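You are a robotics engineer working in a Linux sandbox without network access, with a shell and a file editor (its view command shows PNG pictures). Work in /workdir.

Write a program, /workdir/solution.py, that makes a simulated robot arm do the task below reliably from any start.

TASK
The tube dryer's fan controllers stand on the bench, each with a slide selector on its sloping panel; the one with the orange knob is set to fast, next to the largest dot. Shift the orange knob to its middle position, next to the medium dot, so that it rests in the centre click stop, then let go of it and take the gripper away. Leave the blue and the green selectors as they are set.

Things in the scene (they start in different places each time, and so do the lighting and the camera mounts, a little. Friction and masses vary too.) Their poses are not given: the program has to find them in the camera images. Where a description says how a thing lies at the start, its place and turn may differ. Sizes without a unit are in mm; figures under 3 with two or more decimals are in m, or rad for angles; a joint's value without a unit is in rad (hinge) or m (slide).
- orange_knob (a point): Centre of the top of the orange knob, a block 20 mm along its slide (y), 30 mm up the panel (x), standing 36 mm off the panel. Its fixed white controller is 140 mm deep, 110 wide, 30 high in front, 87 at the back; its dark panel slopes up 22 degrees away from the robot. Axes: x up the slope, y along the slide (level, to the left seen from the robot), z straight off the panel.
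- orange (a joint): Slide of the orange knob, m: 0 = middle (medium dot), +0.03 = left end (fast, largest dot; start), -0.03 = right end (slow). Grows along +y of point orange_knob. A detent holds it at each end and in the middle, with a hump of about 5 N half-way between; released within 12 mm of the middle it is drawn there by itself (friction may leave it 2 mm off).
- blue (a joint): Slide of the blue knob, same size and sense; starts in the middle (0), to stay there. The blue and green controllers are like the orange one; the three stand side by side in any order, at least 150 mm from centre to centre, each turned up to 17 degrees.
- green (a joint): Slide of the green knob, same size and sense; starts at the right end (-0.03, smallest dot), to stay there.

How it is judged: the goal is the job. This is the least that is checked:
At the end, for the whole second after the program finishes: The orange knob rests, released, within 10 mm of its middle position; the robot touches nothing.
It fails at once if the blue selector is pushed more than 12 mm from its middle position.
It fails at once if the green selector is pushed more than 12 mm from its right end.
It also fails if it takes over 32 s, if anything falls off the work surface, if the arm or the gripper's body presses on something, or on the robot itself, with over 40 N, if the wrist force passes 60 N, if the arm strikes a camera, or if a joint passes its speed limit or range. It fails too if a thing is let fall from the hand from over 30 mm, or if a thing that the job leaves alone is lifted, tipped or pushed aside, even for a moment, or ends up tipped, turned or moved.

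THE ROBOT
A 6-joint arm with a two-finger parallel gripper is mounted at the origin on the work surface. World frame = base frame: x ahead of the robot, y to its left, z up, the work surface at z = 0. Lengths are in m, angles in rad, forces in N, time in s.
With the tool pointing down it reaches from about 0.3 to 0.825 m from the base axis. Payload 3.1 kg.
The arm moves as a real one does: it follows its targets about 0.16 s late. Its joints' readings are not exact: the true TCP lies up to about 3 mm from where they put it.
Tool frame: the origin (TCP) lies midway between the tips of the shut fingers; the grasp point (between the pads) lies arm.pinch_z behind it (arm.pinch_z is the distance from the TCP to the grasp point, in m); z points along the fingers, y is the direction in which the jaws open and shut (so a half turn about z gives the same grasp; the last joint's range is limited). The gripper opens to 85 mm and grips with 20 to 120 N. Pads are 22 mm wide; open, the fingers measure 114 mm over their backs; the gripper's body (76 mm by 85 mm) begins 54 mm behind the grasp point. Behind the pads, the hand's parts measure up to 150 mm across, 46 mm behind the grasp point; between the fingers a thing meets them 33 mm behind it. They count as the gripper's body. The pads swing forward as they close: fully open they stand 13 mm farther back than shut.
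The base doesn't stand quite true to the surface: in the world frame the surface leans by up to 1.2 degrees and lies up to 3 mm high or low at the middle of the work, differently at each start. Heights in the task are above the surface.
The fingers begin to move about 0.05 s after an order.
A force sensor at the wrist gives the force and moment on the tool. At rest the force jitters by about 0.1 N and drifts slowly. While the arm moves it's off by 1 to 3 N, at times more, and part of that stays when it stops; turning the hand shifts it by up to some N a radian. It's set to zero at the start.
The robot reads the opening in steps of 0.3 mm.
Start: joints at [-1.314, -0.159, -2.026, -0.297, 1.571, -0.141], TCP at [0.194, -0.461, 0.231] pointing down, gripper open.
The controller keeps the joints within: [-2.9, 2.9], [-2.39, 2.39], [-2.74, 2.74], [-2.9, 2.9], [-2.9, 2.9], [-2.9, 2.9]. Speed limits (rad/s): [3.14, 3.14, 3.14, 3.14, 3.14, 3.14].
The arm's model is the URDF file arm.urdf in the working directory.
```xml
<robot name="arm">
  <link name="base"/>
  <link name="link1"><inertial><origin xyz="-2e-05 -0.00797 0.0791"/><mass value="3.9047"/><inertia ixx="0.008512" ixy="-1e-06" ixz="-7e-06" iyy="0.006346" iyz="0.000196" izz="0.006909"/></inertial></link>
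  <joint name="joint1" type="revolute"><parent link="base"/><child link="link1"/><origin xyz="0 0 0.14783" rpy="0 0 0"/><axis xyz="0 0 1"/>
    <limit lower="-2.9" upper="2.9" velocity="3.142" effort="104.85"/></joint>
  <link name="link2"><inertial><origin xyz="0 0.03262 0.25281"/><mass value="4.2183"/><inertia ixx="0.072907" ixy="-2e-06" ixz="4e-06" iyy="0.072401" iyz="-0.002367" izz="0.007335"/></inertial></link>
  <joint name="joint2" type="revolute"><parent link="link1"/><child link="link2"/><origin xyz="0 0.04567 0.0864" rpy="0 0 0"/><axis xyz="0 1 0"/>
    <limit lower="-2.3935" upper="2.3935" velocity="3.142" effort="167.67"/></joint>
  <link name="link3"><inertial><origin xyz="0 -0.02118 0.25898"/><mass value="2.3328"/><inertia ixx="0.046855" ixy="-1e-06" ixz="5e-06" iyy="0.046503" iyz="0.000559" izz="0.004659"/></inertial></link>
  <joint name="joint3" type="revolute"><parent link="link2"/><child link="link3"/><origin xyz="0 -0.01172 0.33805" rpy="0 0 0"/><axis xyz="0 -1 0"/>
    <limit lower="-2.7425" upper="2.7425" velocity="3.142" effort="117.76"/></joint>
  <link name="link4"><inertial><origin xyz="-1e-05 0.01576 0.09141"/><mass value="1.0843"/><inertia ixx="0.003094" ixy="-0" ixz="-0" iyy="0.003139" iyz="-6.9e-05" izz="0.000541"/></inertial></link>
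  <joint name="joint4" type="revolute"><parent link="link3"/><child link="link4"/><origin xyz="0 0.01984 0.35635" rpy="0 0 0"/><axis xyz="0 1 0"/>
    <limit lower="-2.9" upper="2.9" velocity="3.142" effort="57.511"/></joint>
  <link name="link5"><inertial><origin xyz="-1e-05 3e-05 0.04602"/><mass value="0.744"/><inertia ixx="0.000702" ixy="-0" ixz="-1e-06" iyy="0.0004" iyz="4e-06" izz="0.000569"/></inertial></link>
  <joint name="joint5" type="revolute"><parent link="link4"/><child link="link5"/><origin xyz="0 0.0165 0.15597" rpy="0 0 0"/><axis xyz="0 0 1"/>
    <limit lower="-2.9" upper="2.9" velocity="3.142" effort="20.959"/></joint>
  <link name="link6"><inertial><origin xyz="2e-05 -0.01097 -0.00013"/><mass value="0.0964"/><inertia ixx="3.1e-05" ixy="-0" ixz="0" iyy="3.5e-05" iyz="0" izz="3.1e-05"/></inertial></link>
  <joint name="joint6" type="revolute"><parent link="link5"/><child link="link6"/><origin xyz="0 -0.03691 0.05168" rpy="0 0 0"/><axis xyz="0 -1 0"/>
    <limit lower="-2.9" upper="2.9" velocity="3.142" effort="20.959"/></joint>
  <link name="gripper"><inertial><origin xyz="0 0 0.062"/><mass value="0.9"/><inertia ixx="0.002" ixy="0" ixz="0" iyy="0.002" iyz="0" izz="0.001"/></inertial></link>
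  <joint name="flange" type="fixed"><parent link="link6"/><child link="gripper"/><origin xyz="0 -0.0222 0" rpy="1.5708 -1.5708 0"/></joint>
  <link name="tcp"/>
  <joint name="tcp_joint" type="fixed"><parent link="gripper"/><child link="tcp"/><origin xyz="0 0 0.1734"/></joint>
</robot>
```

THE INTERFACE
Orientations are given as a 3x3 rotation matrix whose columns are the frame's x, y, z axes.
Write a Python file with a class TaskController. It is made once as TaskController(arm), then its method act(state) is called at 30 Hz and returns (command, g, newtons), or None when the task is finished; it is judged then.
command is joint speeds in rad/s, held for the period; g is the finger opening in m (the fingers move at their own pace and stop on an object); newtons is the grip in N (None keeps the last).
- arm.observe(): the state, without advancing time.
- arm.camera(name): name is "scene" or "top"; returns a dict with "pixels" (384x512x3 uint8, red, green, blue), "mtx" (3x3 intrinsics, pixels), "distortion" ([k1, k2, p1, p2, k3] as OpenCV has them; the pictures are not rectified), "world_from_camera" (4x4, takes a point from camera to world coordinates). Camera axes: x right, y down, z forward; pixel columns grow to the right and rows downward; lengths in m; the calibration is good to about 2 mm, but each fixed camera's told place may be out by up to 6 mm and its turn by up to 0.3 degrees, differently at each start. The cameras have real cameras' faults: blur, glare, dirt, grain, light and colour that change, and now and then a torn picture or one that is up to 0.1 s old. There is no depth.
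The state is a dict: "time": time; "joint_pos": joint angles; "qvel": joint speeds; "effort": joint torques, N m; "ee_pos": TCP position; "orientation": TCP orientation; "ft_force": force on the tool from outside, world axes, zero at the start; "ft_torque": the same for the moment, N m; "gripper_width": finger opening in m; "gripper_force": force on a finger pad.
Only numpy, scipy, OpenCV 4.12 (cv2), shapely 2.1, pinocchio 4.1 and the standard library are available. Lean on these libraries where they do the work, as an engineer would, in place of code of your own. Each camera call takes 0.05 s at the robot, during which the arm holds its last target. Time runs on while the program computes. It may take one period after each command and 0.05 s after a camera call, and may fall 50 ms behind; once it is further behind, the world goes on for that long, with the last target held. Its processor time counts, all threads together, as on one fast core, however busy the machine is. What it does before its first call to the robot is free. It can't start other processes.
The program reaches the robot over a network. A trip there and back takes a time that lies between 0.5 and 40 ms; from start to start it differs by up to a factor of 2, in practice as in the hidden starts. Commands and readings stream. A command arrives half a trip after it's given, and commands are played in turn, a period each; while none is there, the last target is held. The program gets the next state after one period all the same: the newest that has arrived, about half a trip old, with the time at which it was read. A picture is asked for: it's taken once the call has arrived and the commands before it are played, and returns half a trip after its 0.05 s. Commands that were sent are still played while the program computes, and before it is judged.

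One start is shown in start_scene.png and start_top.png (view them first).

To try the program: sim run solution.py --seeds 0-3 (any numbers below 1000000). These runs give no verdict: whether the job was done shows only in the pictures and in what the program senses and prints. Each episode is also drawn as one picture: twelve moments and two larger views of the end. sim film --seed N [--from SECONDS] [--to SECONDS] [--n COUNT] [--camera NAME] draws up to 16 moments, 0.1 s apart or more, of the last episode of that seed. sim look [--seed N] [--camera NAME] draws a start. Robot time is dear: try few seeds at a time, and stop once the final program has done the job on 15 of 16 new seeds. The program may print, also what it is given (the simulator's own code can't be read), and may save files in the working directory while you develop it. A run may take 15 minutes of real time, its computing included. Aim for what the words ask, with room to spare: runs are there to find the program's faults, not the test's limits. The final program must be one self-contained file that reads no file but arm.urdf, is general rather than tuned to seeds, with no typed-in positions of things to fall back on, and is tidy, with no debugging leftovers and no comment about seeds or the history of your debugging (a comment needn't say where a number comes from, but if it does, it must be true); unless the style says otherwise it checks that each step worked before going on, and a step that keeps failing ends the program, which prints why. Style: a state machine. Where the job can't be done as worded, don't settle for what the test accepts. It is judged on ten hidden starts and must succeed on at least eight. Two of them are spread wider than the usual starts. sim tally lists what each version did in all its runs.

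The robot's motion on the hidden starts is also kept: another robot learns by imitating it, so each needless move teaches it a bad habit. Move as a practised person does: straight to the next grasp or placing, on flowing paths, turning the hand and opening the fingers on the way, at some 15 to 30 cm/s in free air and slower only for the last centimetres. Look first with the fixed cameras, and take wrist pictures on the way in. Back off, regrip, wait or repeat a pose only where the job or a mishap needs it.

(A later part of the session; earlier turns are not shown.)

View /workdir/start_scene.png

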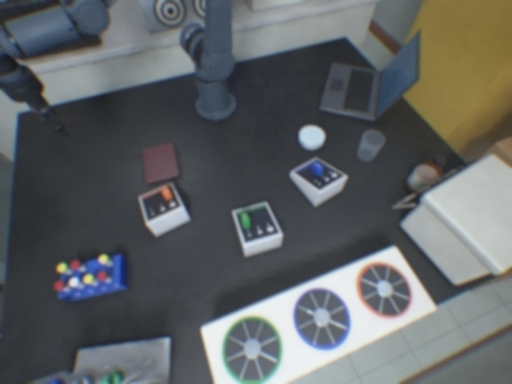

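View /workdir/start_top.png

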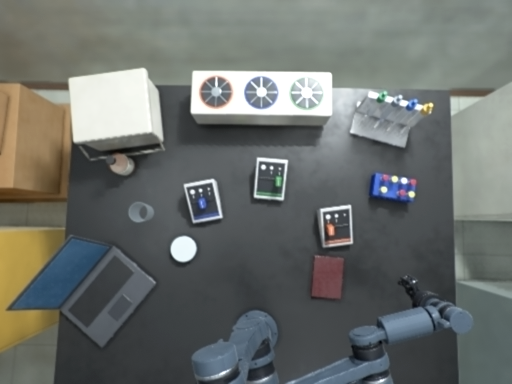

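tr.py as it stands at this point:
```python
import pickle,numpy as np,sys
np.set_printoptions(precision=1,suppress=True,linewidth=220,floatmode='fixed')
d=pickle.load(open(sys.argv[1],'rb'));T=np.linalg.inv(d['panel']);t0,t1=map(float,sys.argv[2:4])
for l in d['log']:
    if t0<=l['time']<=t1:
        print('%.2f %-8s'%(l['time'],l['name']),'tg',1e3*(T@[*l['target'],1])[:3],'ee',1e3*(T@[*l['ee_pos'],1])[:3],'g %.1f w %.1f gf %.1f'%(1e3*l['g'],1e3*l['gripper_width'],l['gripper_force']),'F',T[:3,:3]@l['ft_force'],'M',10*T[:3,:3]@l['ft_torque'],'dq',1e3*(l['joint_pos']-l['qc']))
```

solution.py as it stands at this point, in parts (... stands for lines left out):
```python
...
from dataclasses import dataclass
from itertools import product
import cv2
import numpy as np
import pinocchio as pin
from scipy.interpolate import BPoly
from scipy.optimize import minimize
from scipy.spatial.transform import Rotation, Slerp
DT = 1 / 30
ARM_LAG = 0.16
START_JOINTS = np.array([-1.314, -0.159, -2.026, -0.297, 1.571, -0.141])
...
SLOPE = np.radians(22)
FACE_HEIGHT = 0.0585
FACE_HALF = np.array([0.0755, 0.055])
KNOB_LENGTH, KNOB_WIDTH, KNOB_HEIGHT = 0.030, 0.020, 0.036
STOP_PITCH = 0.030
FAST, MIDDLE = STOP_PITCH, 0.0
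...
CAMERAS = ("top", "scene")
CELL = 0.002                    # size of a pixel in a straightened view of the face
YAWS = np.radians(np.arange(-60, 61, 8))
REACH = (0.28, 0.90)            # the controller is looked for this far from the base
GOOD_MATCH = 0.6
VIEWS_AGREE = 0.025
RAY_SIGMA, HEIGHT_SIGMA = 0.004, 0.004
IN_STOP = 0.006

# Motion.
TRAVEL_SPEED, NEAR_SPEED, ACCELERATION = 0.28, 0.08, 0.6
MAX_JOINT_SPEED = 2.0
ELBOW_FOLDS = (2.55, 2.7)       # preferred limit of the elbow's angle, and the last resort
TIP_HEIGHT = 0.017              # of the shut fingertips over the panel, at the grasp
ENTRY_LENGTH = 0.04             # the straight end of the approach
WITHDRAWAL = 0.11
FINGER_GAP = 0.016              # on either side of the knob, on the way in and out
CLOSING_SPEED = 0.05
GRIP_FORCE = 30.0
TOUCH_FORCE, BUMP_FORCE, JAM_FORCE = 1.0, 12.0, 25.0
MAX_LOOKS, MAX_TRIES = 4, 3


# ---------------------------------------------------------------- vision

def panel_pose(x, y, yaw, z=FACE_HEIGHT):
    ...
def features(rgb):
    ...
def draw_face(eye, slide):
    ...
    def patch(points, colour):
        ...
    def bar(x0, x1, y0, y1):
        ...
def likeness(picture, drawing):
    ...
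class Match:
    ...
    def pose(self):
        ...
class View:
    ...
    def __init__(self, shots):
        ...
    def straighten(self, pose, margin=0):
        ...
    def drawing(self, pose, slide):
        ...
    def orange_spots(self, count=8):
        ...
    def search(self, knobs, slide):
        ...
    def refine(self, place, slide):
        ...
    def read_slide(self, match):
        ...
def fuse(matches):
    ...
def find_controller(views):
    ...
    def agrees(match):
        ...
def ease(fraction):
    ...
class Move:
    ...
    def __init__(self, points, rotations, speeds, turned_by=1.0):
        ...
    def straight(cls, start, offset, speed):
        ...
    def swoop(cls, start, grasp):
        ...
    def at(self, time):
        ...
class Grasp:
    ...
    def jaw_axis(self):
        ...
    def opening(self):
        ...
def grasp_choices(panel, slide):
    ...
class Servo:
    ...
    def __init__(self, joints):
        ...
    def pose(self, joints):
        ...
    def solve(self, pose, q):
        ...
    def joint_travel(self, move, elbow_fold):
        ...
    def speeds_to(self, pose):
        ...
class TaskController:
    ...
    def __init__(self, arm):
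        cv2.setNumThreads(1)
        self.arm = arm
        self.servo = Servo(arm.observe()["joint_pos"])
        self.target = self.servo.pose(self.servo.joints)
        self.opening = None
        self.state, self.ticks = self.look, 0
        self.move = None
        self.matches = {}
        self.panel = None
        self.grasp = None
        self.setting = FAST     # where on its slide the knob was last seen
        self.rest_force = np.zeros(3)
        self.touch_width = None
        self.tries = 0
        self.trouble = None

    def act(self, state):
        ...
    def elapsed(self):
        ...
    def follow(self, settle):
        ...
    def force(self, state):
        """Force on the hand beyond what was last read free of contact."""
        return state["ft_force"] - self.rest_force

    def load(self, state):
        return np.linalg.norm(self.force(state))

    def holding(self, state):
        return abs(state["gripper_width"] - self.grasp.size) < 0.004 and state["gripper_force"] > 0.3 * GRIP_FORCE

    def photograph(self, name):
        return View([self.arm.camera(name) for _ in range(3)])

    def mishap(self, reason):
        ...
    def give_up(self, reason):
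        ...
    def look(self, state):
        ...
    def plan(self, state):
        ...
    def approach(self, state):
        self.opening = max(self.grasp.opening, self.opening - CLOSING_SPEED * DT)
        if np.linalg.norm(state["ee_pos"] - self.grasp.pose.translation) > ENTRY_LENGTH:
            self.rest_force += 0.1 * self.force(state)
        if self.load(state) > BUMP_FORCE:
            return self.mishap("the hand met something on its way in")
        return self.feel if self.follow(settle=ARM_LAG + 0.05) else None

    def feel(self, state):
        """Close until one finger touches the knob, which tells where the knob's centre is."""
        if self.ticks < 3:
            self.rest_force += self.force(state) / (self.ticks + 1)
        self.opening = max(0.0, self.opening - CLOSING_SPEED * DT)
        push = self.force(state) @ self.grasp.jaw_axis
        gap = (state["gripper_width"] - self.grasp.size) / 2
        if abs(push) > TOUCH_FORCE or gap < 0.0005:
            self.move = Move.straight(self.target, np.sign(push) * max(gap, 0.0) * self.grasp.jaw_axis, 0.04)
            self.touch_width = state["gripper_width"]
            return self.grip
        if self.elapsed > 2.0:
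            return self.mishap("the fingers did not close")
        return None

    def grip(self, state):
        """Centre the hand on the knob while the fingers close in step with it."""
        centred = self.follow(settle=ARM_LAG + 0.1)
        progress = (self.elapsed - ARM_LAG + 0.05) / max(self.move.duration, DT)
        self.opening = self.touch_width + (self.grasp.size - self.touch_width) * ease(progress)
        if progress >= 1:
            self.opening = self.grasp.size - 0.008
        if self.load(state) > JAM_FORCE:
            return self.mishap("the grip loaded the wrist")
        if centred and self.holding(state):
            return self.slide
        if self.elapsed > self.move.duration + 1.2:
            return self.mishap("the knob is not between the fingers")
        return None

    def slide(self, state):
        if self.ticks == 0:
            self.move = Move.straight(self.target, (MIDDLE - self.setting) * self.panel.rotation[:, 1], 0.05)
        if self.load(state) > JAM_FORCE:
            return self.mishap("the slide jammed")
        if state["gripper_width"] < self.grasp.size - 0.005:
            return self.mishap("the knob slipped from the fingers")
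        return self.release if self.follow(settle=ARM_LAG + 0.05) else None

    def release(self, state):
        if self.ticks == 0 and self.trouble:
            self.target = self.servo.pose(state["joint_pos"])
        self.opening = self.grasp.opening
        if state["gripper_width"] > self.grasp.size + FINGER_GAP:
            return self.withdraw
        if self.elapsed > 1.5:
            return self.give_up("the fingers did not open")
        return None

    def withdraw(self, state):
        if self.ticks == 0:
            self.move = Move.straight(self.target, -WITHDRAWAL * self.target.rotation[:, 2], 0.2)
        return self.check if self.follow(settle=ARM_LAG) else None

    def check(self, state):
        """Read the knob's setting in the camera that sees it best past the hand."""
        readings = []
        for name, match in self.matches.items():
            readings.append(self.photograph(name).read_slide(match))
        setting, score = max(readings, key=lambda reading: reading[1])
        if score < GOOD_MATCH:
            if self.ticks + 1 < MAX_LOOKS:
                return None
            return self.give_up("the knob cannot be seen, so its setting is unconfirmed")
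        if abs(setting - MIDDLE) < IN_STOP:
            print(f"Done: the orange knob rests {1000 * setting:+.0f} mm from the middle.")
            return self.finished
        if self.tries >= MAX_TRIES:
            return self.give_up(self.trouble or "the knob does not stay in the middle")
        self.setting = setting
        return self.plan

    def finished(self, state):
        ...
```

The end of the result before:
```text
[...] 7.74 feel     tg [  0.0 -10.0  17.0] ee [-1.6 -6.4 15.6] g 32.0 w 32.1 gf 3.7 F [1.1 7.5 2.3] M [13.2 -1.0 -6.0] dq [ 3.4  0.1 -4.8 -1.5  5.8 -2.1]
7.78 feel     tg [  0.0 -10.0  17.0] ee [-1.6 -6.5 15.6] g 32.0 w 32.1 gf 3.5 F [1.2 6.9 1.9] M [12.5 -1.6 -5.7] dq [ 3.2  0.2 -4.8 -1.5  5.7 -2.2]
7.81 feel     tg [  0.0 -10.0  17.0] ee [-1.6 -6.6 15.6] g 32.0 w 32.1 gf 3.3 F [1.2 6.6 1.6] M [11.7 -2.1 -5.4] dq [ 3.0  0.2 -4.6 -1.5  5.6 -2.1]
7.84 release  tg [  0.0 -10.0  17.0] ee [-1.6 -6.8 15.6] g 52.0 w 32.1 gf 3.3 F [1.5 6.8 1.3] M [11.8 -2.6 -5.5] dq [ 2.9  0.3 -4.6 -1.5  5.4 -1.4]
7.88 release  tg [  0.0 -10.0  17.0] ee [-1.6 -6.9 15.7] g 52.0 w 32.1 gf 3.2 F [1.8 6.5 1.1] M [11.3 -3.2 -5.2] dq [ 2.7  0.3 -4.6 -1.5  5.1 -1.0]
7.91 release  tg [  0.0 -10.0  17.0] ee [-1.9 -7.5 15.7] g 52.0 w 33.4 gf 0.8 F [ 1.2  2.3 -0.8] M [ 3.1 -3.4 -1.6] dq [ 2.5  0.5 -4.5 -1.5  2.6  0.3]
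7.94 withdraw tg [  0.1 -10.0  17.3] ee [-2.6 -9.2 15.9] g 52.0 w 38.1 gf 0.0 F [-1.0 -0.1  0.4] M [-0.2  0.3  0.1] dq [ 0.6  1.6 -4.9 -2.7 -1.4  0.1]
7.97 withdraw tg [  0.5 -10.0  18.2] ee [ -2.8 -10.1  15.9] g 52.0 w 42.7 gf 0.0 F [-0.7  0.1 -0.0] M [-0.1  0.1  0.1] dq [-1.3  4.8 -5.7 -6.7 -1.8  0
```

```bash
cd /workdir; python3 - <<'E'
s=open('solution.py').read()
def rep(a,b):
    global s
    assert s.count(a)>=1,a
    s=s.replace(a,b)
def between(a,b,new):
    global s
    i=s.index(a);j=s.index(b,i);s=s[:i]+new+s[j:]
between("GRIP_FORCE =","MAX_LOOKS",'''GRIP_FORCE = 40.0
SLIDE_SPEED, STALL_FORCE = 0.032, 32.0      # the slide is damped: the hand slows as it resists
TOUCH_FORCE, BUMP_FORCE, JAM_FORCE = 1.0, 12.0, 42.0
''')
rep("IN_STOP = 0.006","IN_STOP, DRAWN_IN = 0.005, 0.012")
rep("        self.touch_width = None\n","        self.goal = None        # where the TCP is bound while it centres or slides\n        self.heading = None\n")
rep("    def holding(","""    def remaining(self, position):
        return (self.goal - position) @ self.heading

    def close_towards(self, width):
        self.opening = min(self.opening, max(width, self.opening - CLOSING_SPEED * DT))

    def holding(""")
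rep("self.opening = max(self.grasp.opening, self.opening - CLOSING_SPEED * DT)","self.close_towards(self.grasp.opening)")
rep("return self.feel if self.follow(settle=ARM_LAG + 0.05)","return self.feel if self.follow(settle=ARM_LAG - 0.05)")
between("    def feel(","    def release(",'''    def feel(self, state):
        """Close until one finger touches the knob, which tells where the knob's centre is."""
        self.close_towards(0.0)
        push = self.force(state) @ self.grasp.jaw_axis
        gap = max(state["gripper_width"] - self.grasp.size, 0.0) / 2
        touching = state["gripper_force"] > TOUCH_FORCE / 2
        if not touching:
            self.rest_force += 0.2 * self.force(state)
        if (touching and abs(push) > TOUCH_FORCE) or gap < 0.0005:
            self.heading = np.copysign(1, push) * self.grasp.jaw_axis
            self.goal = state["ee_pos"] + gap * self.heading
            self.move = Move.straight(self.target, self.remaining(self.target.translation) * self.heading, 0.05)
            self.opening = state["gripper_width"]
            return self.grip
        if self.elapsed > 2.0:
            return self.mishap("the fingers did not close")
        return None

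    def grip(self, state):
        """Centre the hand on the knob while the fingers close in step with it."""
        overdue = self.follow(settle=0.45)
        off_centre = self.remaining(state["ee_pos"])
        if overdue or off_centre < 0.0015:
            self.close_towards(self.grasp.size - 0.008)
        else:
            self.close_towards(self.grasp.size + 2 * off_centre)
        if self.load(state) > JAM_FORCE:
            return self.mishap("the grip loaded the wrist")
        if self.elapsed > self.move.duration and self.holding(state):
            return self.slide
        if self.elapsed > self.move.duration + 1.5:
            return self.mishap("the knob is not between the fingers")
        return None

    def slide(self, state):
        if self.ticks == 0:
            self.heading = np.copysign(1, MIDDLE - self.setting) * self.panel.rotation[:, 1]
            self.goal = state["ee_pos"] + abs(MIDDLE - self.setting) * self.heading
        self.close_towards(self.grasp.size - 0.008)
        resistance = -self.force(state) @ self.heading
        speed = SLIDE_SPEED * np.clip(1 - resistance / STALL_FORCE, 0, 1)
        step = np.clip(self.remaining(self.target.translation) + 0.001, 0, speed * DT)
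        self.target = pin.SE3(self.target.rotation, self.target.translation + step * self.heading)
        if self.load(state) > JAM_FORCE or self.elapsed > 6.0:
            return self.mishap("the slide jammed")
        if state["gripper_width"] < self.grasp.size - 0.005:
            return self.mishap("the knob slipped from the fingers")
        return self.release if self.remaining(state["ee_pos"]) < 0.0015 else None

''')
rep('''        if self.tries >= MAX_TRIES:''','''        if abs(setting - MIDDLE) < DRAWN_IN and self.ticks + 1 < MAX_LOOKS:
            return None
        if self.tries >= MAX_TRIES:''')
open('solution.py','w').write(s)
E
cat solution.py dbg_tail.py > dbg.py; sim run dbg.py --seeds 2-3;python3 tr.py data/r0.596_0.321.pkl 5.5 9.3 | cut -c1-122; python3 tr.py data/r0.466_-0.094.pkl 4.3 7.5 | cut -c1-122 | awk 'NR%2'
```

```text
seed 2: ran (15.25 s, 0.61 s of it while the program computed)
  peaks (forces smoothed over 0.04 s; joint_speed as a share of its limit): {'wrist_N': 23.82, 'joint_speed': 0.23}
  printed:
    0.00 approach w=85.4 (array([ -89.5, -859.4,  213.7]), array([0., 0., 0.]))
    5.56 feel w=61.9 (array([-0.3, 29.2, 18.6]), array([-0.1,  0. ,  0.1]))
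    6.26 grip w=29.5 (array([-0.6, 30.1, 16.8]), array([-3.5, -5.2,  7. ]))
    6.29 slide w=29.1 (array([-0.6, 30.2, 16.9]), array([-2.9, -4.3,  7.3]))
    Backing off: the slide jammed.
    12.29 release w=29.1 (array([-0.6,  2.3, 16.5]), array([-4.1, -0.7,  8.8]))
    12.49 withdraw w=50.0 (array([ 0.9,  0.5, 15.5]), array([ 0.7, -0.5,  0.2]))
    Done: the orange knob rests +4 mm from the middle.
    13.53 finished w=61.9 (array([-1.000e-01,  2.300e+00,  1.251e+02]), array([-0.1,  0.3, -0. ]))
    0.596_0.321 {'top': (array([ 0.601,  0.32 , -0.291]), np.float64(0.91)), 'scene': (array([ 0.59 ,  0.326, -0.288]), np.float64(0.83))}
seed 3: ran (10.17 s, 0.63 s of it while the program computed)
  peaks (forces smoothed over 0.04 s; joint_speed as a share of its limit): {'wrist_N': 33.87, 'joint_speed': 0.23}
  printed:
    0.00 approach w=85.4 (array([-198.6, -353.5,  265. ]), array([0., 0., 0.]))
    4.04 feel w=52.0 (array([ 3.2, 32.4, 20.9]), array([ 0.2, -0.3, -0.3]))
    4.67 grip w=22.8 (array([-0.2, 30.5, 16.8]), array([-0.8,  4.7,  4.4]))
    4.81 slide w=19.2 (array([ 0.1, 31. , 16.9]), array([-3.3,  7.2, 11.3]))
    7.21 release w=19.2 (array([-0.3,  2.5, 16.9]), array([5.3, 3.2, 8.5]))
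    7.41 withdraw w=39.7 (array([-2.8, -0.2, 16. ]), array([-0.3, -0.1, -0.7]))
    Done: the orange knob rests +1 mm from the middle.
    8.44 finished w=52.0 (array([ 39.2,  -0.9, 116.1]), array([ 0.2, -0. ,  0. ]))
    0.466_-0.094 {'top': (array([ 0.465, -0.096,  0.028]), np.float64(0.91)), 'scene': (array([ 0.468, -0.093,  0.046]), np.float64(0.88))}
seed 2 drawn, picture: /workdir/pics/film_11_2.png
seed 3 drawn, picture: /workdir/pics/film_11_3.png
2 run
5.53 approach tg [ 0.0 30.0 17.0] ee [-0.2 29.2 19.9] g 62.0 w 61.9 gf 0.0 F [-1.3  0.1  0.0] M [0.1 2.5 0.0] dq [ 1.5 -9.
5.56 feel     tg [ 0.0 30.0 17.0] ee [-0.3 29.2 18.6] g 60.3 w 61.9 gf 0.0 F [-1.1  0.4  0.2] M [ 0.1  2.5 -0.1] dq [ 0.9 
5.59 feel     tg [ 0.0 30.0 17.0] ee [-0.3 29.3 17.9] g 58.7 w 61.9 gf 0.0 F [-1.1  0.5  0.1] M [ 0.0  2.6 -0.0] dq [ 0.5 
5.62 feel     tg [ 0.0 30.0 17.0] ee [-0.2 29.4 17.5] g 57.0 w 60.9 gf 0.0 F [-0.7  0.3  0.1] M [0.1 2.5 0.0] dq [ 0.3 -2.
5.66 feel     tg [ 0.0 30.0 17.0] ee [-0.1 29.6 17.3] g 55.3 w 59.2 gf 0.0 F [-0.7  0.3  0.1] M [ 0.2  2.5 -0.0] dq [ 0.2 
5.69 feel     tg [ 0.0 30.0 17.0] ee [ 0.0 29.6 17.1] g 53.7 w 57.6 gf 0.0 F [-0.6  0.4  0.1] M [0.1 2.6 0.1] dq [ 0.1 -0.
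5.72 feel     tg [ 0.0 30.0 17.0] ee [ 0.0 29.7 17.1] g 52.0 w 55.9 gf 0.0 F [-0.5  0.3  0.3] M [0.1 2.5 0.1] dq [ 0.1 -0.
5.76 feel     tg [ 0.0 30.0 17.0] ee [ 0.0 29.8 17.0] g 50.3 w 54.3 gf 0.0 F [-0.5  0.3  0.3] M [0.1 2.5 0.1] dq [ 0.1 -0.
5.79 feel     tg [ 0.0 30.0 17.0] ee [ 0.0 29.8 17.0] g 48.7 w 52.6 gf 0.0 F [-0.7  0.3  0.1] M [0.1 2.5 0.1] dq [ 0.1 -0.
5.83 feel     tg [ 0.0 30.0 17.0] ee [ 0.0 29.8 17.0] g 47.0 w 51.0 gf 0.0 F [-0.6  0.3  0.3] M [ 0.2  2.5 -0.0] dq [ 0.1 
5.86 feel     tg [ 0.0 30.0 17.0] ee [-0.0 29.8 16.9] g 45.3 w 49.3 gf 0.0 F [-0.6  0.1  0.3] M [0.1 2.5 0.0] dq [ 0.0 -0.
5.89 feel     tg [ 0.0 30.0 17.0] ee [-0.0 29.9 16.9] g 43.7 w 47.7 gf 0.0 F [-0.6  0.2  0.4] M [0.0 2.5 0.0] dq [ 0.1  0.
5.92 feel     tg [ 0.0 30.0 17.0] ee [-0.1 29.9 16.8] g 42.0 w 46.0 gf 0.0 F [-0.8  0.1  0.5] M [ 0.1  2.6 -0.0] dq [ 0.1 
5.96 feel     tg [ 0.0 30.0 17.0] ee [-0.1 29.9 16.8] g 40.3 w 44.4 gf 0.0 F [-0.7  0.3  0.3] M [0.1 2.5 0.0] dq [ 0.1  0.
5.99 feel     tg [ 0.0 30.0 17.0] ee [-0.1 29.9 16.8] g 38.7 w 42.7 gf 0.0 F [-0.7  0.3  0.3] M [0.1 2.5 0.0] dq [ 0.1  0.
6.03 feel     tg [ 0.0 30.0 17.0] ee [-0.1 29.9 16.8] g 37.0 w 41.0 gf 0.0 F [-0.6  0.3  0.3] M [0.1 2.5 0.0] dq [ 0.1  0.
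6.06 feel     tg [ 0.0 30.0 17.0] ee [-0.1 29.9 16.8] g 35.3 w 39.4 gf 0.0 F [-0.6  0.1  0.4] M [0.1 2.5 0.0] dq [ 0.1  0.
6.09 feel     tg [ 0.0 30.0 17.0] ee [-0.2 29.9 16.8] g 33.7 w 37.7 gf 0.0 F [-0.8  0.4  0.3] M [0.1 2.6 0.0] dq [ 0.1  0.
6.12 feel     tg [ 0.0 30.0 17.0] ee [-0.2 29.9 16.7] g 32.0 w 36.1 gf 0.0 F [-0.6  0.3  0.2] M [ 0.1  2.5 -0.0] dq [ 0.1 
6.16 feel     tg [ 0.0 30.0 17.0] ee [-0.2 29.9 16.7] g 30.3 w 34.4 gf 0.0 F [-0.7  0.4  0.3] M [ 0.1  2.5 -0.0] dq [ 0.1 
6.19 feel     tg [ 0.0 30.0 17.0] ee [-0.2 29.9 16.8] g 28.7 w 32.8 gf 0.0 F [-0.7  0.3  0.4] M [ 0.1  2.5 -0.0] dq [ 0.1 
6.22 feel     tg [ 0.0 30.0 17.0] ee [-0.2 29.9 16.7] g 27.0 w 31.1 gf 0.0 F [-0.6  0.3  0.3] M [0.1 2.5 0.0] dq [ 0.0  0.
6.26 grip     tg [-0.3 30.0 17.0] ee [-0.6 30.1 16.8] g 27.8 w 29.5 gf 20.9 F [-4.2 -4.8  7.3] M [-5.6 11.1  0.2] dq [ 0.0
6.29 slide    tg [-0.6 28.9 17.0] ee [-0.6 30.2 16.9] g 24.5 w 29.1 gf 43.0 F [-3.6 -4.0  7.6] M [-6.5  9.1  0.2] dq [1.2 
6.33 slide    tg [-0.6 27.9 17.0] ee [-0.5 30.3 16.9] g 22.8 w 29.1 gf 42.8 F [-4.7 -2.2  6.1] M [-3.5 11.4  0.3] dq [2.1 
6.36 slide    tg [-0.6 26.8 17.0] ee [-0.6 30.3 16.9] g 22.0 w 29.1 gf 42.5 F [-2.6 -1.5  3.2] M [-2.7  6.4  0.2] dq [ 3.5
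6.39 slide    tg [-0.6 25.7 17.0] ee [-0.6 30.4 16.9] g 22.0 w 29.1 gf 42.5 F [-4.9 -1.1  3.5] M [-2.0 11.4  0.3] dq [ 4.5
6.42 slide    tg [-0.6 24.7 17.0] ee [-0.6 30.4 17.0] g 22.0 w 29.1 gf 42.4 F [-3.8 -2.0  2.2] M [-3.6  9.3  0.2] dq [ 5.9
6.46 slide    tg [-0.6 23.6 17.0] ee [-0.5 30.4 16.9] g 22.0 w 29.1 gf 42.5 F [-6.1 -1.0  2.7] M [-2.5 14.1 -0.1] dq [ 6.7
6.49 slide    tg [-0.6 22.6 17.0] ee [-0.5 30.3 17.0] g 22.0 w 29.1 gf 42.3 F [-3.9  3.5  1.2] M [ 5.2  8.7 -0.1] dq [ 7.4
6.53 slide    tg [-0.6 21.9 17.0] ee [-0.6 30.1 17.0] g 22.0 w 29.1 gf 42.1 F [-1.8  8.8 -0.7] M [14.0  2.9 -0.0] dq [ 7.8
6.56 slide    tg [-0.6 21.2 17.0] ee [-0.6 29.8 17.0] g 22.0 w 29.1 gf 42.1 F [-0.3 12.6 -0.4] M [19.6 -0.8 -0.0] dq [ 7.9
6.59 slide    tg [-0.6 20.7 17.0] ee [-0.7 29.4 17.0] g 22.0 w 29.1 gf 41.8 F [ 1.2 16.4 -3.0] M [26.0 -5.4  0.0] dq [ 7.9
6.62 slide    tg [-0.6 20.2 17.0] ee [-0.7 28.9 17.0] g 22.0 w 29.1 gf 41.6 F [ 2.3 19.2 -4.7] M [30.7 -8.2 -0.0] dq [ 7.5
6.66 slide    tg [-0.6 19.9 17.0] ee [-0.7 28.4 17.0] g 22.0 w 29.1 gf 41.4 F [ 3.0 21.2 -6.2] M [ 34.1 -10.4  -0.0] dq [ 
6.69 slide    tg [-0.6 19.5 17.0] ee [-0.7 27.8 17.0] g 22.0 w 29.1 gf 41.3 F [ 3.5 22.7 -7.2] M [ 36.2 -11.4  -0.0] dq [ 
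6.72 slide    tg [-0.6 19.2 17.0] ee [-0.7 27.3 17.0] g 22.0 w 29.1 gf 41.3 F [ 3.8 23.4 -7.4] M [ 36.6 -12.0  -0.1] dq [ 
6.76 slide    tg [-0.6 18.9 17.0] ee [-0.7 26.7 17.0] g 22.0 w 29.1 gf 41.3 F [ 4.2 23.0 -7.4] M [ 36.4 -12.0  -0.1] dq [ 
6.79 slide    tg [-0.6 18.6 17.0] ee [-0.7 26.3 17.0] g 22.0 w 29.1 gf 41.4 F [ 4.0 22.6 -7.0] M [ 35.8 -11.6  -0.1] dq [ 
6.83 slide    tg [-0.6 18.3 17.0] ee [-0.7 25.8 17.0] g 22.0 w 29.1 gf 41.4 F [ 4.0 21.9 -6.4] M [ 35.0 -11.0  -0.1] dq [ 
6.86 slide    tg [-0.6 17.9 17.0] ee [-0.7 25.3 17.0] g 22.0 w 29.1 gf 41.5 F [ 3.8 21.2 -5.9] M [ 33.9 -10.4  -0.1] dq [ 
6.89 slide    tg [-0.6 17.5 17.0] ee [-0.6 24.9 16.9] g 22.0 w 29.1 gf 41.6 F [ 3.7 20.6 -5.3] M [33.0 -9.7 -0.2] dq [ 6.0
6.92 slide    tg [-0.6 17.1 17.0] ee [-0.6 24.5 17.0] g 22.0 w 29.1 gf 41.6 F [ 3.7 20.3 -5.2] M [32.5 -9.7 -0.2] dq [ 6.1
6.96 slide    tg [-0.6 16.7 17.0] ee [-0.7 24.1 16.9] g 22.0 w 29.1 gf 41.6 F [ 3.4 20.1 -5.3] M [32.3 -9.3 -0.1] dq [ 6.2
6.99 slide    tg [-0.6 16.3 17.0] ee [-0.7 23.7 16.9] g 22.0 w 29.1 gf 41.6 F [ 3.3 19.7 -5.1] M [32.1 -9.1 -0.1] dq [ 6.2
7.03 slide    tg [-0.6 15.9 17.0] ee [-0.7 23.3 16.9] g 22.0 w 29.1 gf 41.6 F [ 3.4 20.0 -5.4] M [32.0 -9.6 -0.1] dq [ 6.2
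7.06 slide    tg [-0.6 15.5 17.0] ee [-0.7 22.9 16.9] g 22.0 w 29.1 gf 41.6 F [ 3.6 19.9 -5.5] M [32.0 -9.9 -0.1] dq [ 6.2
7.09 slide    tg [-0.6 15.0 17.0] ee [-0.7 22.6 16.9] g 22.0 w 29.1 gf 41.6 F [ 3.3 20.0 -5.6] M [32.5 -9.4 -0.1] dq [ 6.3
7.12 slide    tg [-0.6 14.6 17.0] ee [-0.6 22.1 16.9] g 22.0 w 29.1 gf 41.6 F [ 3.6 20.2 -5.6] M [32.7 -9.5 -0.1] dq [ 6.2
7.16 slide    tg [-0.6 14.2 17.0] ee [-0.7 21.7 16.9] g 22.0 w 29.1 gf 41.5 F [ 3.6 20.2 -5.6] M [32.7 -9.9 -0.0] dq [ 6.3
7.19 slide    tg [-0.6 13.8 17.0] ee [-0.7 21.3 16.9] g 22.0 w 29.1 gf 41.5 F [ 3.8 20.2 -5.8] M [ 32.5 -10.1  -0.1] dq [ 
7.22 slide    tg [-0.6 13.4 17.0] ee [-0.7 20.9 16.9] g 22.0 w 29.1 gf 41.5 F [ 3.4 20.2 -5.7] M [ 32.5 -10.1  -0.2] dq [ 
7.26 slide    tg [-0.6 13.0 17.0] ee [-0.7 20.5 16.9] g 22.0 w 29.1 gf 41.5 F [ 3.3 20.2 -5.6] M [32.7 -9.6 -0.1] dq [ 6.3
7.29 slide    tg [-0.6 12.6 17.0] ee [-0.7 20.1 16.9] g 22.0 w 29.1 gf 41.5 F [ 3.3 19.9 -5.4] M [32.4 -9.9 -0.2] dq [ 6.3
7.33 slide    tg [-0.6 12.2 17.0] ee [-0.7 19.7 16.9] g 22.0 w 29.1 gf 41.5 F [ 3.1 19.9 -5.5] M [32.0 -9.8 -0.1] dq [ 6.3
7.36 slide    tg [-0.6 11.8 17.0] ee [-0.7 19.3 16.8] g 22.0 w 29.1 gf 41.6 F [ 2.9 20.2 -5.3] M [32.0 -9.3 -0.1] dq [ 6.3
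7.39 slide    tg [-0.6 11.4 17.0] ee [-0.7 18.8 16.9] g 22.0 w 29.1 gf 41.6 F [ 2.9 19.7 -5.3] M [31.2 -9.5 -0.1] dq [ 6.3
7.42 slide    tg [-0.6 10.9 17.0] ee [-0.7 18.4 16.8] g 22.0 w 29.1 gf 41.6 F [ 2.8 19.2 -5.2] M [30.9 -9.1 -0.1] dq [ 6.3
7.46 slide    tg [-0.6 10.5 17.0] ee [-0.7 18.0 16.8] g 22.0 w 29.1 gf 41.6 F [ 2.7 19.5 -4.9] M [30.6 -8.5 -0.2] dq [ 6.3
7.49 slide    tg [-0.6 10.1 17.0] ee [-0.7 17.5 16.8] g 22.0 w 29.1 gf 41.7 F [ 2.7 19.3 -4.8] M [30.2 -8.5 -0.1] dq [ 6.4
7.53 slide    tg [-0.6  9.6 17.0] ee [-0.7 17.1 16.8] g 22.0 w 29.1 gf 41.7 F [ 2.5 19.1 -4.3] M [29.7 -7.8 -0.2] dq [ 6.3
7.56 slide    tg [-0.6  9.2 17.0] ee [-0.7 16.6 16.8] g 22.0 w 29.1 gf 41.7 F [ 2.3 18.7 -4.2] M [29.1 -7.7 -0.1] dq [ 6.4
7.59 slide    tg [-0.6  8.7 17.0] ee [-0.7 16.2 16.8] g 22.0 w 29.1 gf 41.7 F [ 2.2 18.5 -3.9] M [28.6 -7.5 -0.1] dq [ 6.4
7.62 slide    tg [-0.6  8.2 17.0] ee [-0.7 15.7 16.8] g 22.0 w 29.1 gf 41.8 F [ 1.8 18.2 -3.8] M [28.0 -7.0 -0.2] dq [ 6.4
7.66 slide    tg [-0.6  7.8 17.0] ee [-0.7 15.2 16.8] g 22.0 w 29.1 gf 41.8 F [ 1.9 17.9 -3.6] M [27.3 -6.8 -0.1] dq [ 6.5
7.69 slide    tg [-0.6  7.3 17.0] ee [-0.7 14.8 16.8] g 22.0 w 29.1 gf 41.8 F [ 1.3 17.6 -3.4] M [26.8 -6.4 -0.2] dq [ 6.5
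7.72 slide    tg [-0.6  6.8 17.0] ee [-0.7 14.3 16.8] g 22.0 w 29.1 gf 41.9 F [ 1.1 17.3 -3.4] M [26.3 -6.0 -0.1] dq [ 6.6
7.76 slide    tg [-0.6  6.3 17.0] ee [-0.7 13.8 16.7] g 22.0 w 29.1 gf 41.9 F [ 0.7 17.0 -3.0] M [25.5 -5.8 -0.1] dq [ 6.6
7.79 slide    tg [-0.6  5.8 17.0] ee [-0.7 13.2 16.7] g 22.0 w 29.1 gf 41.9 F [ 0.6 17.1 -2.6] M [25.1 -5.4 -0.1] dq [ 6.6
7.83 slide    tg [-0.6  5.2 17.0] ee [-0.6 12.7 16.7] g 22.0 w 29.1 gf 42.0 F [ 0.4 16.5 -2.3] M [24.6 -5.2 -0.2] dq [ 6.6
7.86 slide    tg [-0.6  4.7 17.0] ee [-0.7 12.2 16.7] g 22.0 w 29.1 gf 42.0 F [ 0.2 16.3 -2.0] M [24.1 -4.9 -0.1] dq [ 6.7
7.89 slide    tg [-0.6  4.2 17.0] ee [-0.7 11.7 16.7] g 22.0 w 29.1 gf 42.0 F [ 0.2 15.9 -2.1] M [23.6 -4.6 -0.1] dq [ 6.8
7.92 slide    tg [-0.6  3.6 17.0] ee [-0.6 11.1 16.7] g 22.0 w 29.1 gf 42.0 F [ 0.1 16.0 -1.8] M [23.2 -4.3 -0.2] dq [ 6.8
7.96 slide    tg [-0.6  3.1 17.0] ee [-0.7 10.6 16.7] g 22.0 w 29.1 gf 42.0 F [-0.0 15.9 -1.6] M [22.7 -4.2 -0.1] dq [ 6.8
7.99 slide    tg [-0.6  2.5 17.0] ee [-0.7 10.1 16.7] g 22.0 w 29.1 gf 42.0 F [-0.3 15.9 -1.4] M [22.5 -4.0 -0.1] dq [ 6.8
8.03 slide    tg [-0.6  2.0 17.0] ee [-0.7  9.5 16.7] g 22.0 w 29.1 gf 42.1 F [-0.1 15.7 -1.4] M [22.2 -3.9 -0.1] dq [ 6.9
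8.06 slide    tg [-0.6  1.4 17.0] ee [-0.7  9.0 16.7] g 22.0 w 29.1 gf 42.1 F [-0.2 15.7 -1.2] M [22.0 -3.7 -0.1] dq [ 6.9
8.09 slide    tg [-0.6  0.9 17.0] ee [-0.6  8.4 16.7] g 22.0 w 29.1 gf 42.1 F [-0.3 15.7 -0.9] M [21.9 -3.6 -0.2] dq [ 6.9
8.12 slide    tg [-0.6  0.3 17.0] ee [-0.7  7.9 16.7] g 22.0 w 29.1 gf 42.1 F [-0.0 15.8 -1.1] M [21.9 -3.6 -0.2] dq [ 6.9
8.16 slide    tg [-0.6 -0.3 17.0] ee [-0.7  7.3 16.6] g 22.0 w 29.1 gf 42.1 F [-0.2 15.5 -1.4] M [21.8 -3.6 -0.1] dq [ 6.9
8.19 slide    tg [-0.6 -0.8 17.0] ee [-0.7  6.7 16.6] g 22.0 w 29.1 gf 42.0 F [-0.1 15.6 -1.6] M [21.9 -3.6 -0.2] dq [ 6.9
8.22 slide    tg [-0.6 -0.8 17.0] ee [-0.7  6.2 16.6] g 22.0 w 29.1 gf 42.0 F [-0.3 15.4 -1.6] M [22.1 -3.8 -0.1] dq [ 6.2
8.26 slide    tg [-0.6 -0.8 17.0] ee [-0.7  5.6 16.6] g 22.0 w 29.1 gf 42.0 F [-0.3 15.8 -1.9] M [22.3 -3.8 -0.1] dq [ 5.6
8.29 slide    tg [-0.6 -0.8 17.0] ee [-0.7  5.1 16.6] g 22.0 w 29.1 gf 42.1 F [-0.6 15.3 -1.4] M [21.6 -3.2 -0.1] dq [ 5.0
8.32 slide    tg [-0.6 -0.8 17.0] ee [-0.7  4.6 16.6] g 22.0 w 29.1 gf 42.2 F [-0.8 14.0 -0.5] M [19.7 -1.9 -0.1] dq [ 4.5
8.36 slide    tg [-0.6 -0.8 17.0] ee [-0.6  4.2 16.6] g 22.0 w 29.1 gf 42.4 F [-1.5 12.1  0.8] M [16.9 -0.3 -0.1] dq [ 4.1
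8.39 slide    tg [-0.6 -0.8 17.0] ee [-0.6  3.8 16.6] g 22.0 w 29.1 gf 42.5 F [-1.7 10.3  2.0] M [13.9  1.5 -0.1] dq [ 3.8
8.43 slide    tg [-0.6 -0.8 17.0] ee [-0.6  3.5 16.5] g 22.0 w 29.1 gf 42.7 F [-2.0  8.3  3.5] M [11.1  3.1 -0.2] dq [ 3.5
8.46 slide    tg [-0.6 -0.8 17.0] ee [-0.6  3.3 16.5] g 22.0 w 29.1 gf 42.8 F [-2.5  6.8  4.4] M [ 8.6  4.7 -0.1] dq [ 3.3
8.49 slide    tg [-0.6 -0.8 17.0] ee [-0.7  3.1 16.5] g 22.0 w 29.1 gf 42.9 F [-2.9  5.2  5.4] M [ 6.4  5.8 -0.1] dq [ 3.1
8.53 slide    tg [-0.6 -0.8 17.0] ee [-0.6  2.9 16.5] g 22.0 w 29.1 gf 43.0 F [-3.3  4.2  6.2] M [ 4.6  6.9 -0.1] dq [ 2.9
8.56 slide    tg [-0.6 -0.8 17.0] ee [-0.6  2.8 16.5] g 22.0 w 29.1 gf 43.0 F [-3.7  3.2  6.9] M [ 3.2  7.8 -0.1] dq [ 2.8
8.59 slide    tg [-0.6 -0.8 17.0] ee [-0.6  2.7 16.5] g 22.0 w 29.1 gf 43.1 F [-4.0  2.4  7.3] M [ 1.9  8.6 -0.0] dq [ 2.7
8.62 slide    tg [-0.6 -0.8 17.0] ee [-0.6  2.6 16.5] g 22.0 w 29.1 gf 43.1 F [-4.1  1.6  8.0] M [ 0.9  9.2 -0.1] dq [ 2.7
8.66 slide    tg [-0.6 -0.8 17.0] ee [-0.6  2.5 16.5] g 22.0 w 29.1 gf 43.2 F [-4.3  1.2  8.3] M [ 0.0  9.7 -0.1] dq [ 2.6
8.69 slide    tg [-0.6 -0.8 17.0] ee [-0.6  2.5 16.5] g 22.0 w 29.1 gf 43.2 F [-4.6  0.6  8.6] M [-0.6 10.1 -0.1] dq [ 2.5
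8.72 slide    tg [-0.6 -0.8 17.0] ee [-0.6  2.5 16.5] g 22.0 w 29.1 gf 43.2 F [-4.5  0.5  8.6] M [-1.0 10.4 -0.0] dq [ 2.5
8.76 slide    tg [-0.6 -0.8 17.0] ee [-0.6  2.4 16.5] g 22.0 w 29.1 gf 43.2 F [-4.7  0.3  8.9] M [-1.3 10.6  0.0] dq [ 2.5
8.79 slide    tg [-0.6 -0.8 17.0] ee [-0.6  2.4 16.5] g 22.0 w 29.1 gf 43.2 F [-4.6  0.1  9.2] M [-1.6 10.7 -0.0] dq [ 2.4
8.82 slide    tg [-0.6 -0.8 17.0] ee [-0.6  2.4 16.4] g 22.0 w 29.1 gf 43.3 F [-4.5 -0.1  9.0] M [-1.7 10.8  0.0] dq [ 2.4
8.86 slide    tg [-0.6 -0.8 17.0] ee [-0.6  2.4 16.5] g 22.0 w 29.1 gf 43.3 F [-4.7 -0.1  9.2] M [-1.8 10.9 -0.1] dq [ 2.4
8.89 slide    tg [-0.6 -0.8 17.0] ee [-0.6  2.3 16.5] g 22.0 w 29.1 gf 43.3 F [-4.8 -0.1  9.2] M [-1.9 11.0 -0.1] dq [ 2.4
8.93 slide    tg [-0.6 -0.8 17.0] ee [-0.6  2.4 16.5] g 22.0 w 29.1 gf 43.3 F [-4.8 -0.3  9.2] M [-1.9 11.0 -0.0] dq [ 2.4
8.96 slide    tg [-0.6 -0.8 17.0] ee [-0.6  2.3 16.5] g 22.0 w 29.1 gf 43.3 F [-4.8 -0.2  9.3] M [-2.0 11.1 -0.0] dq [ 2.4
8.99 slide    tg [-0.6 -0.8 17.0] ee [-0.6  2.4 16.5] g 22.0 w 29.1 gf 43.3 F [-4.8 -0.3  9.4] M [-2.1 11.3 -0.0] dq [ 2.4
9.03 slide    tg [-0.6 -0.8 17.0] ee [-0.6  2.3 16.5] g 22.0 w 29.1 gf 43.3 F [-4.8 -0.4  9.2] M [-2.0 11.1 -0.0] dq [ 2.4
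9.06 slide    tg [-0.6 -0.8 17.0] ee [-0.6  2.3 16.5] g 22.0 w 29.1 gf 43.3 F [-4.7 -0.4  9.3] M [-2.1 11.1 -0.0] dq [ 2.4
9.09 slide    tg [-0.6 -0.8 17.0] ee [-0.6  2.3 16.5] g 22.0 w 29.1 gf 43.3 F [-4.7 -0.5  9.3] M [-2.1 11.2 -0.0] dq [ 2.4
9.12 slide    tg [-0.6 -0.8 17.0] ee [-0.6  2.3 16.5] g 22.0 w 29.1 gf 43.3 F [-4.6 -0.4  9.2] M [-2.1 11.1 -0.0] dq [ 2.4
9.16 slide    tg [-0.6 -0.8 17.0] ee [-0.6  2.3 16.5] g 22.0 w 29.1 gf 43.3 F [-4.7 -0.4  9.1] M [-2.1 11.2 -0.0] dq [ 2.4
9.19 slide    tg [-0.6 -0.8 17.0] ee [-0.6  2.3 16.5] g 22.0 w 29.1 gf 43.3 F [-4.6 -0.3  9.3] M [-2.2 11.1 -0.0] dq [ 2.4
9.22 slide    tg [-0.6 -0.8 17.0] ee [-0.6  2.3 16.5] g 22.0 w 29.1 gf 43.3 F [-4.6 -0.3  9.1] M [-2.1 11.1 -0.0] dq [ 2.4
9.26 slide    tg [-0.6 -0.8 17.0] ee [-0.6  2.3 16.5] g 22.0 w 29.1 gf 43.3 F [-4.7 -0.2  9.3] M [-2.1 11.2 -0.0] dq [ 2.4
9.29 slide    tg [-0.6 -0.8 17.0] ee [-0.6  2.3 16.5] g 22.0 w 29.1 gf 43.3 F [-4.7 -0.4  9.2] M [-2.1 11.2 -0.0] dq [ 2.4
4.31 feel     tg [ 0.0 30.0 17.0] ee [ 0.7 31.7 17.3] g 37.0 w 41.0 gf 0.0 F [-0.2 -0.1 -0.0] M [ 0.2 -0.0 -0.0] dq [ 3.7 
4.38 feel     tg [ 0.0 30.0 17.0] ee [ 0.4 31.3 17.1] g 33.7 w 37.7 gf 0.0 F [-0.3 -0.1  0.1] M [ 0.1 -0.1  0.1] dq [ 2.7 
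4.44 feel     tg [ 0.0 30.0 17.0] ee [ 0.2 30.9 17.0] g 30.3 w 34.4 gf 0.0 F [-0.5  0.0  0.1] M [ 0.0 -0.0  0.0] dq [ 1.8 
4.51 feel     tg [ 0.0 30.0 17.0] ee [ 0.0 30.6 16.9] g 27.0 w 31.1 gf 0.0 F [-0.4  0.1  0.1] M [ 0.1  0.1 -0.0] dq [ 1.1 
4.58 feel     tg [ 0.0 30.0 17.0] ee [-0.1 30.3 16.9] g 23.7 w 27.8 gf 0.0 F [-0.4  0.2  0.1] M [ 0.0 -0.0  0.0] dq [ 0.7 
4.64 feel     tg [ 0.0 30.0 17.0] ee [-0.2 30.2 16.9] g 20.3 w 24.5 gf 0.0 F [-0.5  0.1  0.1] M [ 0.1 -0.0  0.0] dq [ 0.4 
4.71 grip     tg [ 0.0 31.3 17.0] ee [-0.1 31.1 16.8] g 19.5 w 21.2 gf 4.0 F [-2.2  7.7  8.1] M [14.7  9.1 -5.6] dq [-1.4 
4.78 grip     tg [ 0.0 31.9 17.0] ee [-0.0 31.0 16.8] g 16.2 w 20.2 gf 5.4 F [-2.3  8.8  9.4] M [18.9  9.3 -7.3] dq [-3.1 
4.84 slide    tg [ 0.0 30.2 17.0] ee [ 0.1 30.8 16.9] g 12.0 w 19.2 gf 40.5 F [-3.7  5.9 12.3] M [15.2 13.4 -5.7] dq [ 0.6
4.91 slide    tg [ 0.0 28.4 17.0] ee [ 0.0 30.7 17.0] g 12.0 w 19.2 gf 40.3 F [-2.2  4.6  9.5] M [10.1  8.8 -3.6] dq [ 4.2
4.97 slide    tg [ 0.0 26.6 17.0] ee [ 0.0 30.6 17.0] g 12.0 w 19.2 gf 40.2 F [-1.7  4.2  9.0] M [ 8.7  8.3 -3.2] dq [ 7.9
5.04 slide    tg [ 0.0 24.8 17.0] ee [-0.0 30.4 16.9] g 12.0 w 19.2 gf 40.2 F [-1.5  6.4  9.3] M [14.9  7.6 -5.5] dq [10.5
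5.11 slide    tg [ 0.0 23.2 17.0] ee [-0.0 30.0 16.9] g 12.0 w 19.2 gf 40.6 F [-1.5  8.8 12.8] M [22.1  9.5 -8.6] dq [12.3
5.17 slide    tg [ 0.0 21.8 17.0] ee [ 0.0 29.4 16.9] g 12.0 w 19.2 gf 41.1 F [-2.3 11.1 17.0] M [ 27.3  13.5 -10.8] dq [1
5.24 slide    tg [ 0.0 20.5 17.0] ee [ 0.0 28.7 16.9] g 12.0 w 19.2 gf 41.5 F [-2.4 12.9 20.4] M [ 31.6  16.1 -12.6] dq [1
5.31 slide    tg [ 0.0 19.3 17.0] ee [-0.0 27.9 16.8] g 12.0 w 19.2 gf 41.7 F [-2.1 14.3 22.3] M [ 34.6  16.6 -14.0] dq [1
5.38 slide    tg [ 0.0 18.2 17.0] ee [-0.0 27.1 16.8] g 12.0 w 19.2 gf 42.0 F [-1.5 15.3 24.0] M [ 36.6  16.5 -14.9] dq [1
5.44 slide    tg [ 0.0 17.1 17.0] ee [-0.1 26.3 16.8] g 12.0 w 19.2 gf 42.1 F [-0.7 16.0 25.3] M [ 38.1  15.8 -15.4] dq [1
5.51 slide    tg [ 0.0 16.0 17.0] ee [-0.1 25.5 16.8] g 12.0 w 19.2 gf 42.2 F [-0.6 16.5 25.5] M [ 39.7  15.5 -15.9] dq [1
5.58 slide    tg [ 0.0 15.0 17.0] ee [-0.1 24.6 16.8] g 12.0 w 19.2 gf 42.4 F [-1.5 17.2 27.4] M [ 41.2  18.5 -16.5] dq [1
5.64 slide    tg [ 0.0 14.1 17.0] ee [-0.1 23.7 16.8] g 12.0 w 19.2 gf 42.4 F [-1.9 17.4 28.1] M [ 42.3  19.7 -16.9] dq [1
5.71 slide    tg [ 0.0 13.1 17.0] ee [-0.1 22.8 16.8] g 12.0 w 19.2 gf 42.5 F [-2.3 18.0 29.0] M [ 42.9  20.6 -17.0] dq [1
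5.78 slide    tg [ 0.0 12.1 17.0] ee [-0.1 21.8 16.7] g 12.0 w 19.2 gf 42.5 F [-2.3 17.5 28.8] M [ 43.0  21.2 -17.1] dq [1
5.84 slide    tg [ 0.0 11.1 17.0] ee [-0.1 20.8 16.7] g 12.0 w 19.2 gf 42.5 F [-2.9 17.1 29.1] M [ 42.8  21.4 -16.9] dq [1
5.91 slide    tg [ 0.0 10.2 17.0] ee [-0.1 19.8 16.7] g 12.0 w 19.2 gf 42.5 F [-3.3 17.0 29.1] M [ 42.5  21.5 -16.7] dq [1
5.97 slide    tg [ 0.0  9.1 17.0] ee [-0.1 18.8 16.7] g 12.0 w 19.2 gf 42.5 F [-2.9 16.5 28.8] M [ 41.9  21.5 -16.5] dq [1
6.04 slide    tg [ 0.0  8.0 17.0] ee [-0.1 17.7 16.7] g 12.0 w 19.2 gf 42.4 F [-3.3 15.6 29.0] M [ 41.2  21.3 -16.2] dq [1
6.11 slide    tg [ 0.0  6.9 17.0] ee [-0.1 16.5 16.7] g 12.0 w 19.2 gf 42.4 F [-3.1 15.1 28.8] M [ 40.4  21.1 -15.8] dq [1
6.17 slide    tg [ 0.0  5.7 17.0] ee [-0.1 15.4 16.7] g 12.0 w 19.2 gf 42.4 F [-3.4 14.1 28.5] M [ 39.6  20.9 -15.5] dq [1
6.24 slide    tg [ 0.0  4.5 17.0] ee [-0.1 14.1 16.7] g 12.0 w 19.2 gf 42.3 F [-3.7 13.8 28.4] M [ 38.9  20.7 -15.2] dq [1
6.31 slide    tg [ 0.0  3.3 17.0] ee [-0.1 12.9 16.7] g 12.0 w 19.2 gf 42.3 F [-3.7 13.4 28.0] M [ 38.3  20.6 -14.9] dq [1
6.38 slide    tg [ 0.0  2.0 17.0] ee [-0.1 11.6 16.7] g 12.0 w 19.2 gf 42.3 F [-3.9 13.0 27.6] M [ 37.7  20.5 -14.7] dq [1
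6.44 slide    tg [ 0.0  0.7 17.0] ee [-0.2 10.3 16.7] g 12.0 w 19.2 gf 42.3 F [-3.8 12.5 27.6] M [ 37.4  20.7 -14.5] dq [1
6.51 slide    tg [ 0.0  0.0 17.0] ee [-0.1  9.0 16.7] g 12.0 w 19.2 gf 42.3 F [-3.9 12.4 28.0] M [ 37.1  20.8 -14.4] dq [1
6.58 slide    tg [ 0.0  0.0 17.0] ee [-0.2  7.7 16.7] g 12.0 w 19.2 gf 42.3 F [-3.9 12.6 27.9] M [ 36.8  20.9 -14.2] dq [1
6.64 slide    tg [ 0.0  0.0 17.0] ee [-0.2  6.5 16.7] g 12.0 w 19.2 gf 42.0 F [-2.9 11.4 25.6] M [ 32.9  18.2 -12.7] dq [ 
6.71 slide    tg [ 0.0  0.0 17.0] ee [-0.2  5.6 16.7] g 12.0 w 19.2 gf 41.7 F [-1.7  9.5 22.3] M [ 27.4  14.3 -10.5] dq [ 
6.78 slide    tg [ 0.0  0.0 17.0] ee [-0.2  4.8 16.8] g 12.0 w 19.2 gf 41.4 F [-0.1  7.9 19.4] M [22.5 10.6 -8.5] dq [ 5.9
6.84 slide    tg [ 0.0  0.0 17.0] ee [-0.2  4.2 16.8] g 12.0 w 19.2 gf 41.2 F [ 0.7  6.5 16.7] M [18.4  7.4 -6.8] dq [ 4.9
6.91 slide    tg [ 0.0  0.0 17.0] ee [-0.2  3.7 16.8] g 12.0 w 19.2 gf 40.9 F [ 2.0  5.5 14.6] M [15.6  4.3 -5.6] dq [ 4.1
6.97 slide    tg [ 0.0  0.0 17.0] ee [-0.3  3.3 16.8] g 12.0 w 19.2 gf 40.8 F [ 2.8  4.9 12.6] M [13.2  1.6 -4.8] dq [ 3.6
7.04 slide    tg [ 0.0  0.0 17.0] ee [-0.3  3.0 16.9] g 12.0 w 19.2 gf 40.6 F [ 3.6  4.1 11.2] M [11.7 -0.8 -4.1] dq [ 3.1
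7.11 slide    tg [ 0.0  0.0 17.0] ee [-0.3  2.8 16.9] g 12.0 w 19.2 gf 40.5 F [4.3 3.7 9.9] M [ 9.8 -2.4 -3.3] dq [ 2.8 -2
7.17 slide    tg [ 0.0  0.0 17.0] ee [-0.3  2.6 16.9] g 12.0 w 19.2 gf 40.4 F [4.5 3.2 8.9] M [ 8.6 -3.8 -2.9] dq [ 2.5 -2
7.24 release  tg [ 0.0  0.0 17.0] ee [-0.3  2.4 16.9] g 52.0 w 19.2 gf 40.3 F [5.3 3.1 7.9] M [ 7.7 -5.2 -2.6] dq [ 2.3 -2
7.31 release  tg [ 0.0  0.0 17.0] ee [-2.7  1.1 16.0] g 52.0 w 25.2 gf 0.0 F [-2.8 -0.3 -1.3] M [ 0.1  1.2 -0.1] dq [ 0.8 
7.38 release  tg [ 0.0  0.0 17.0] ee [-2.2 -0.3 16.3] g 52.0 w 34.8 gf 0.0 F [ 0.4 -0.4  1.4] M [-0.3 -0.3  0.1] dq [-1.5 
7.44 withdraw tg [ 0.5  0.0 18.2] ee [-3.0 -0.2 15.8] g 52.0 w 44.7 gf 0.0 F [-1.2  0.4 -0.6] M [ 0.3  0.4 -0.1] dq [-1.7
```

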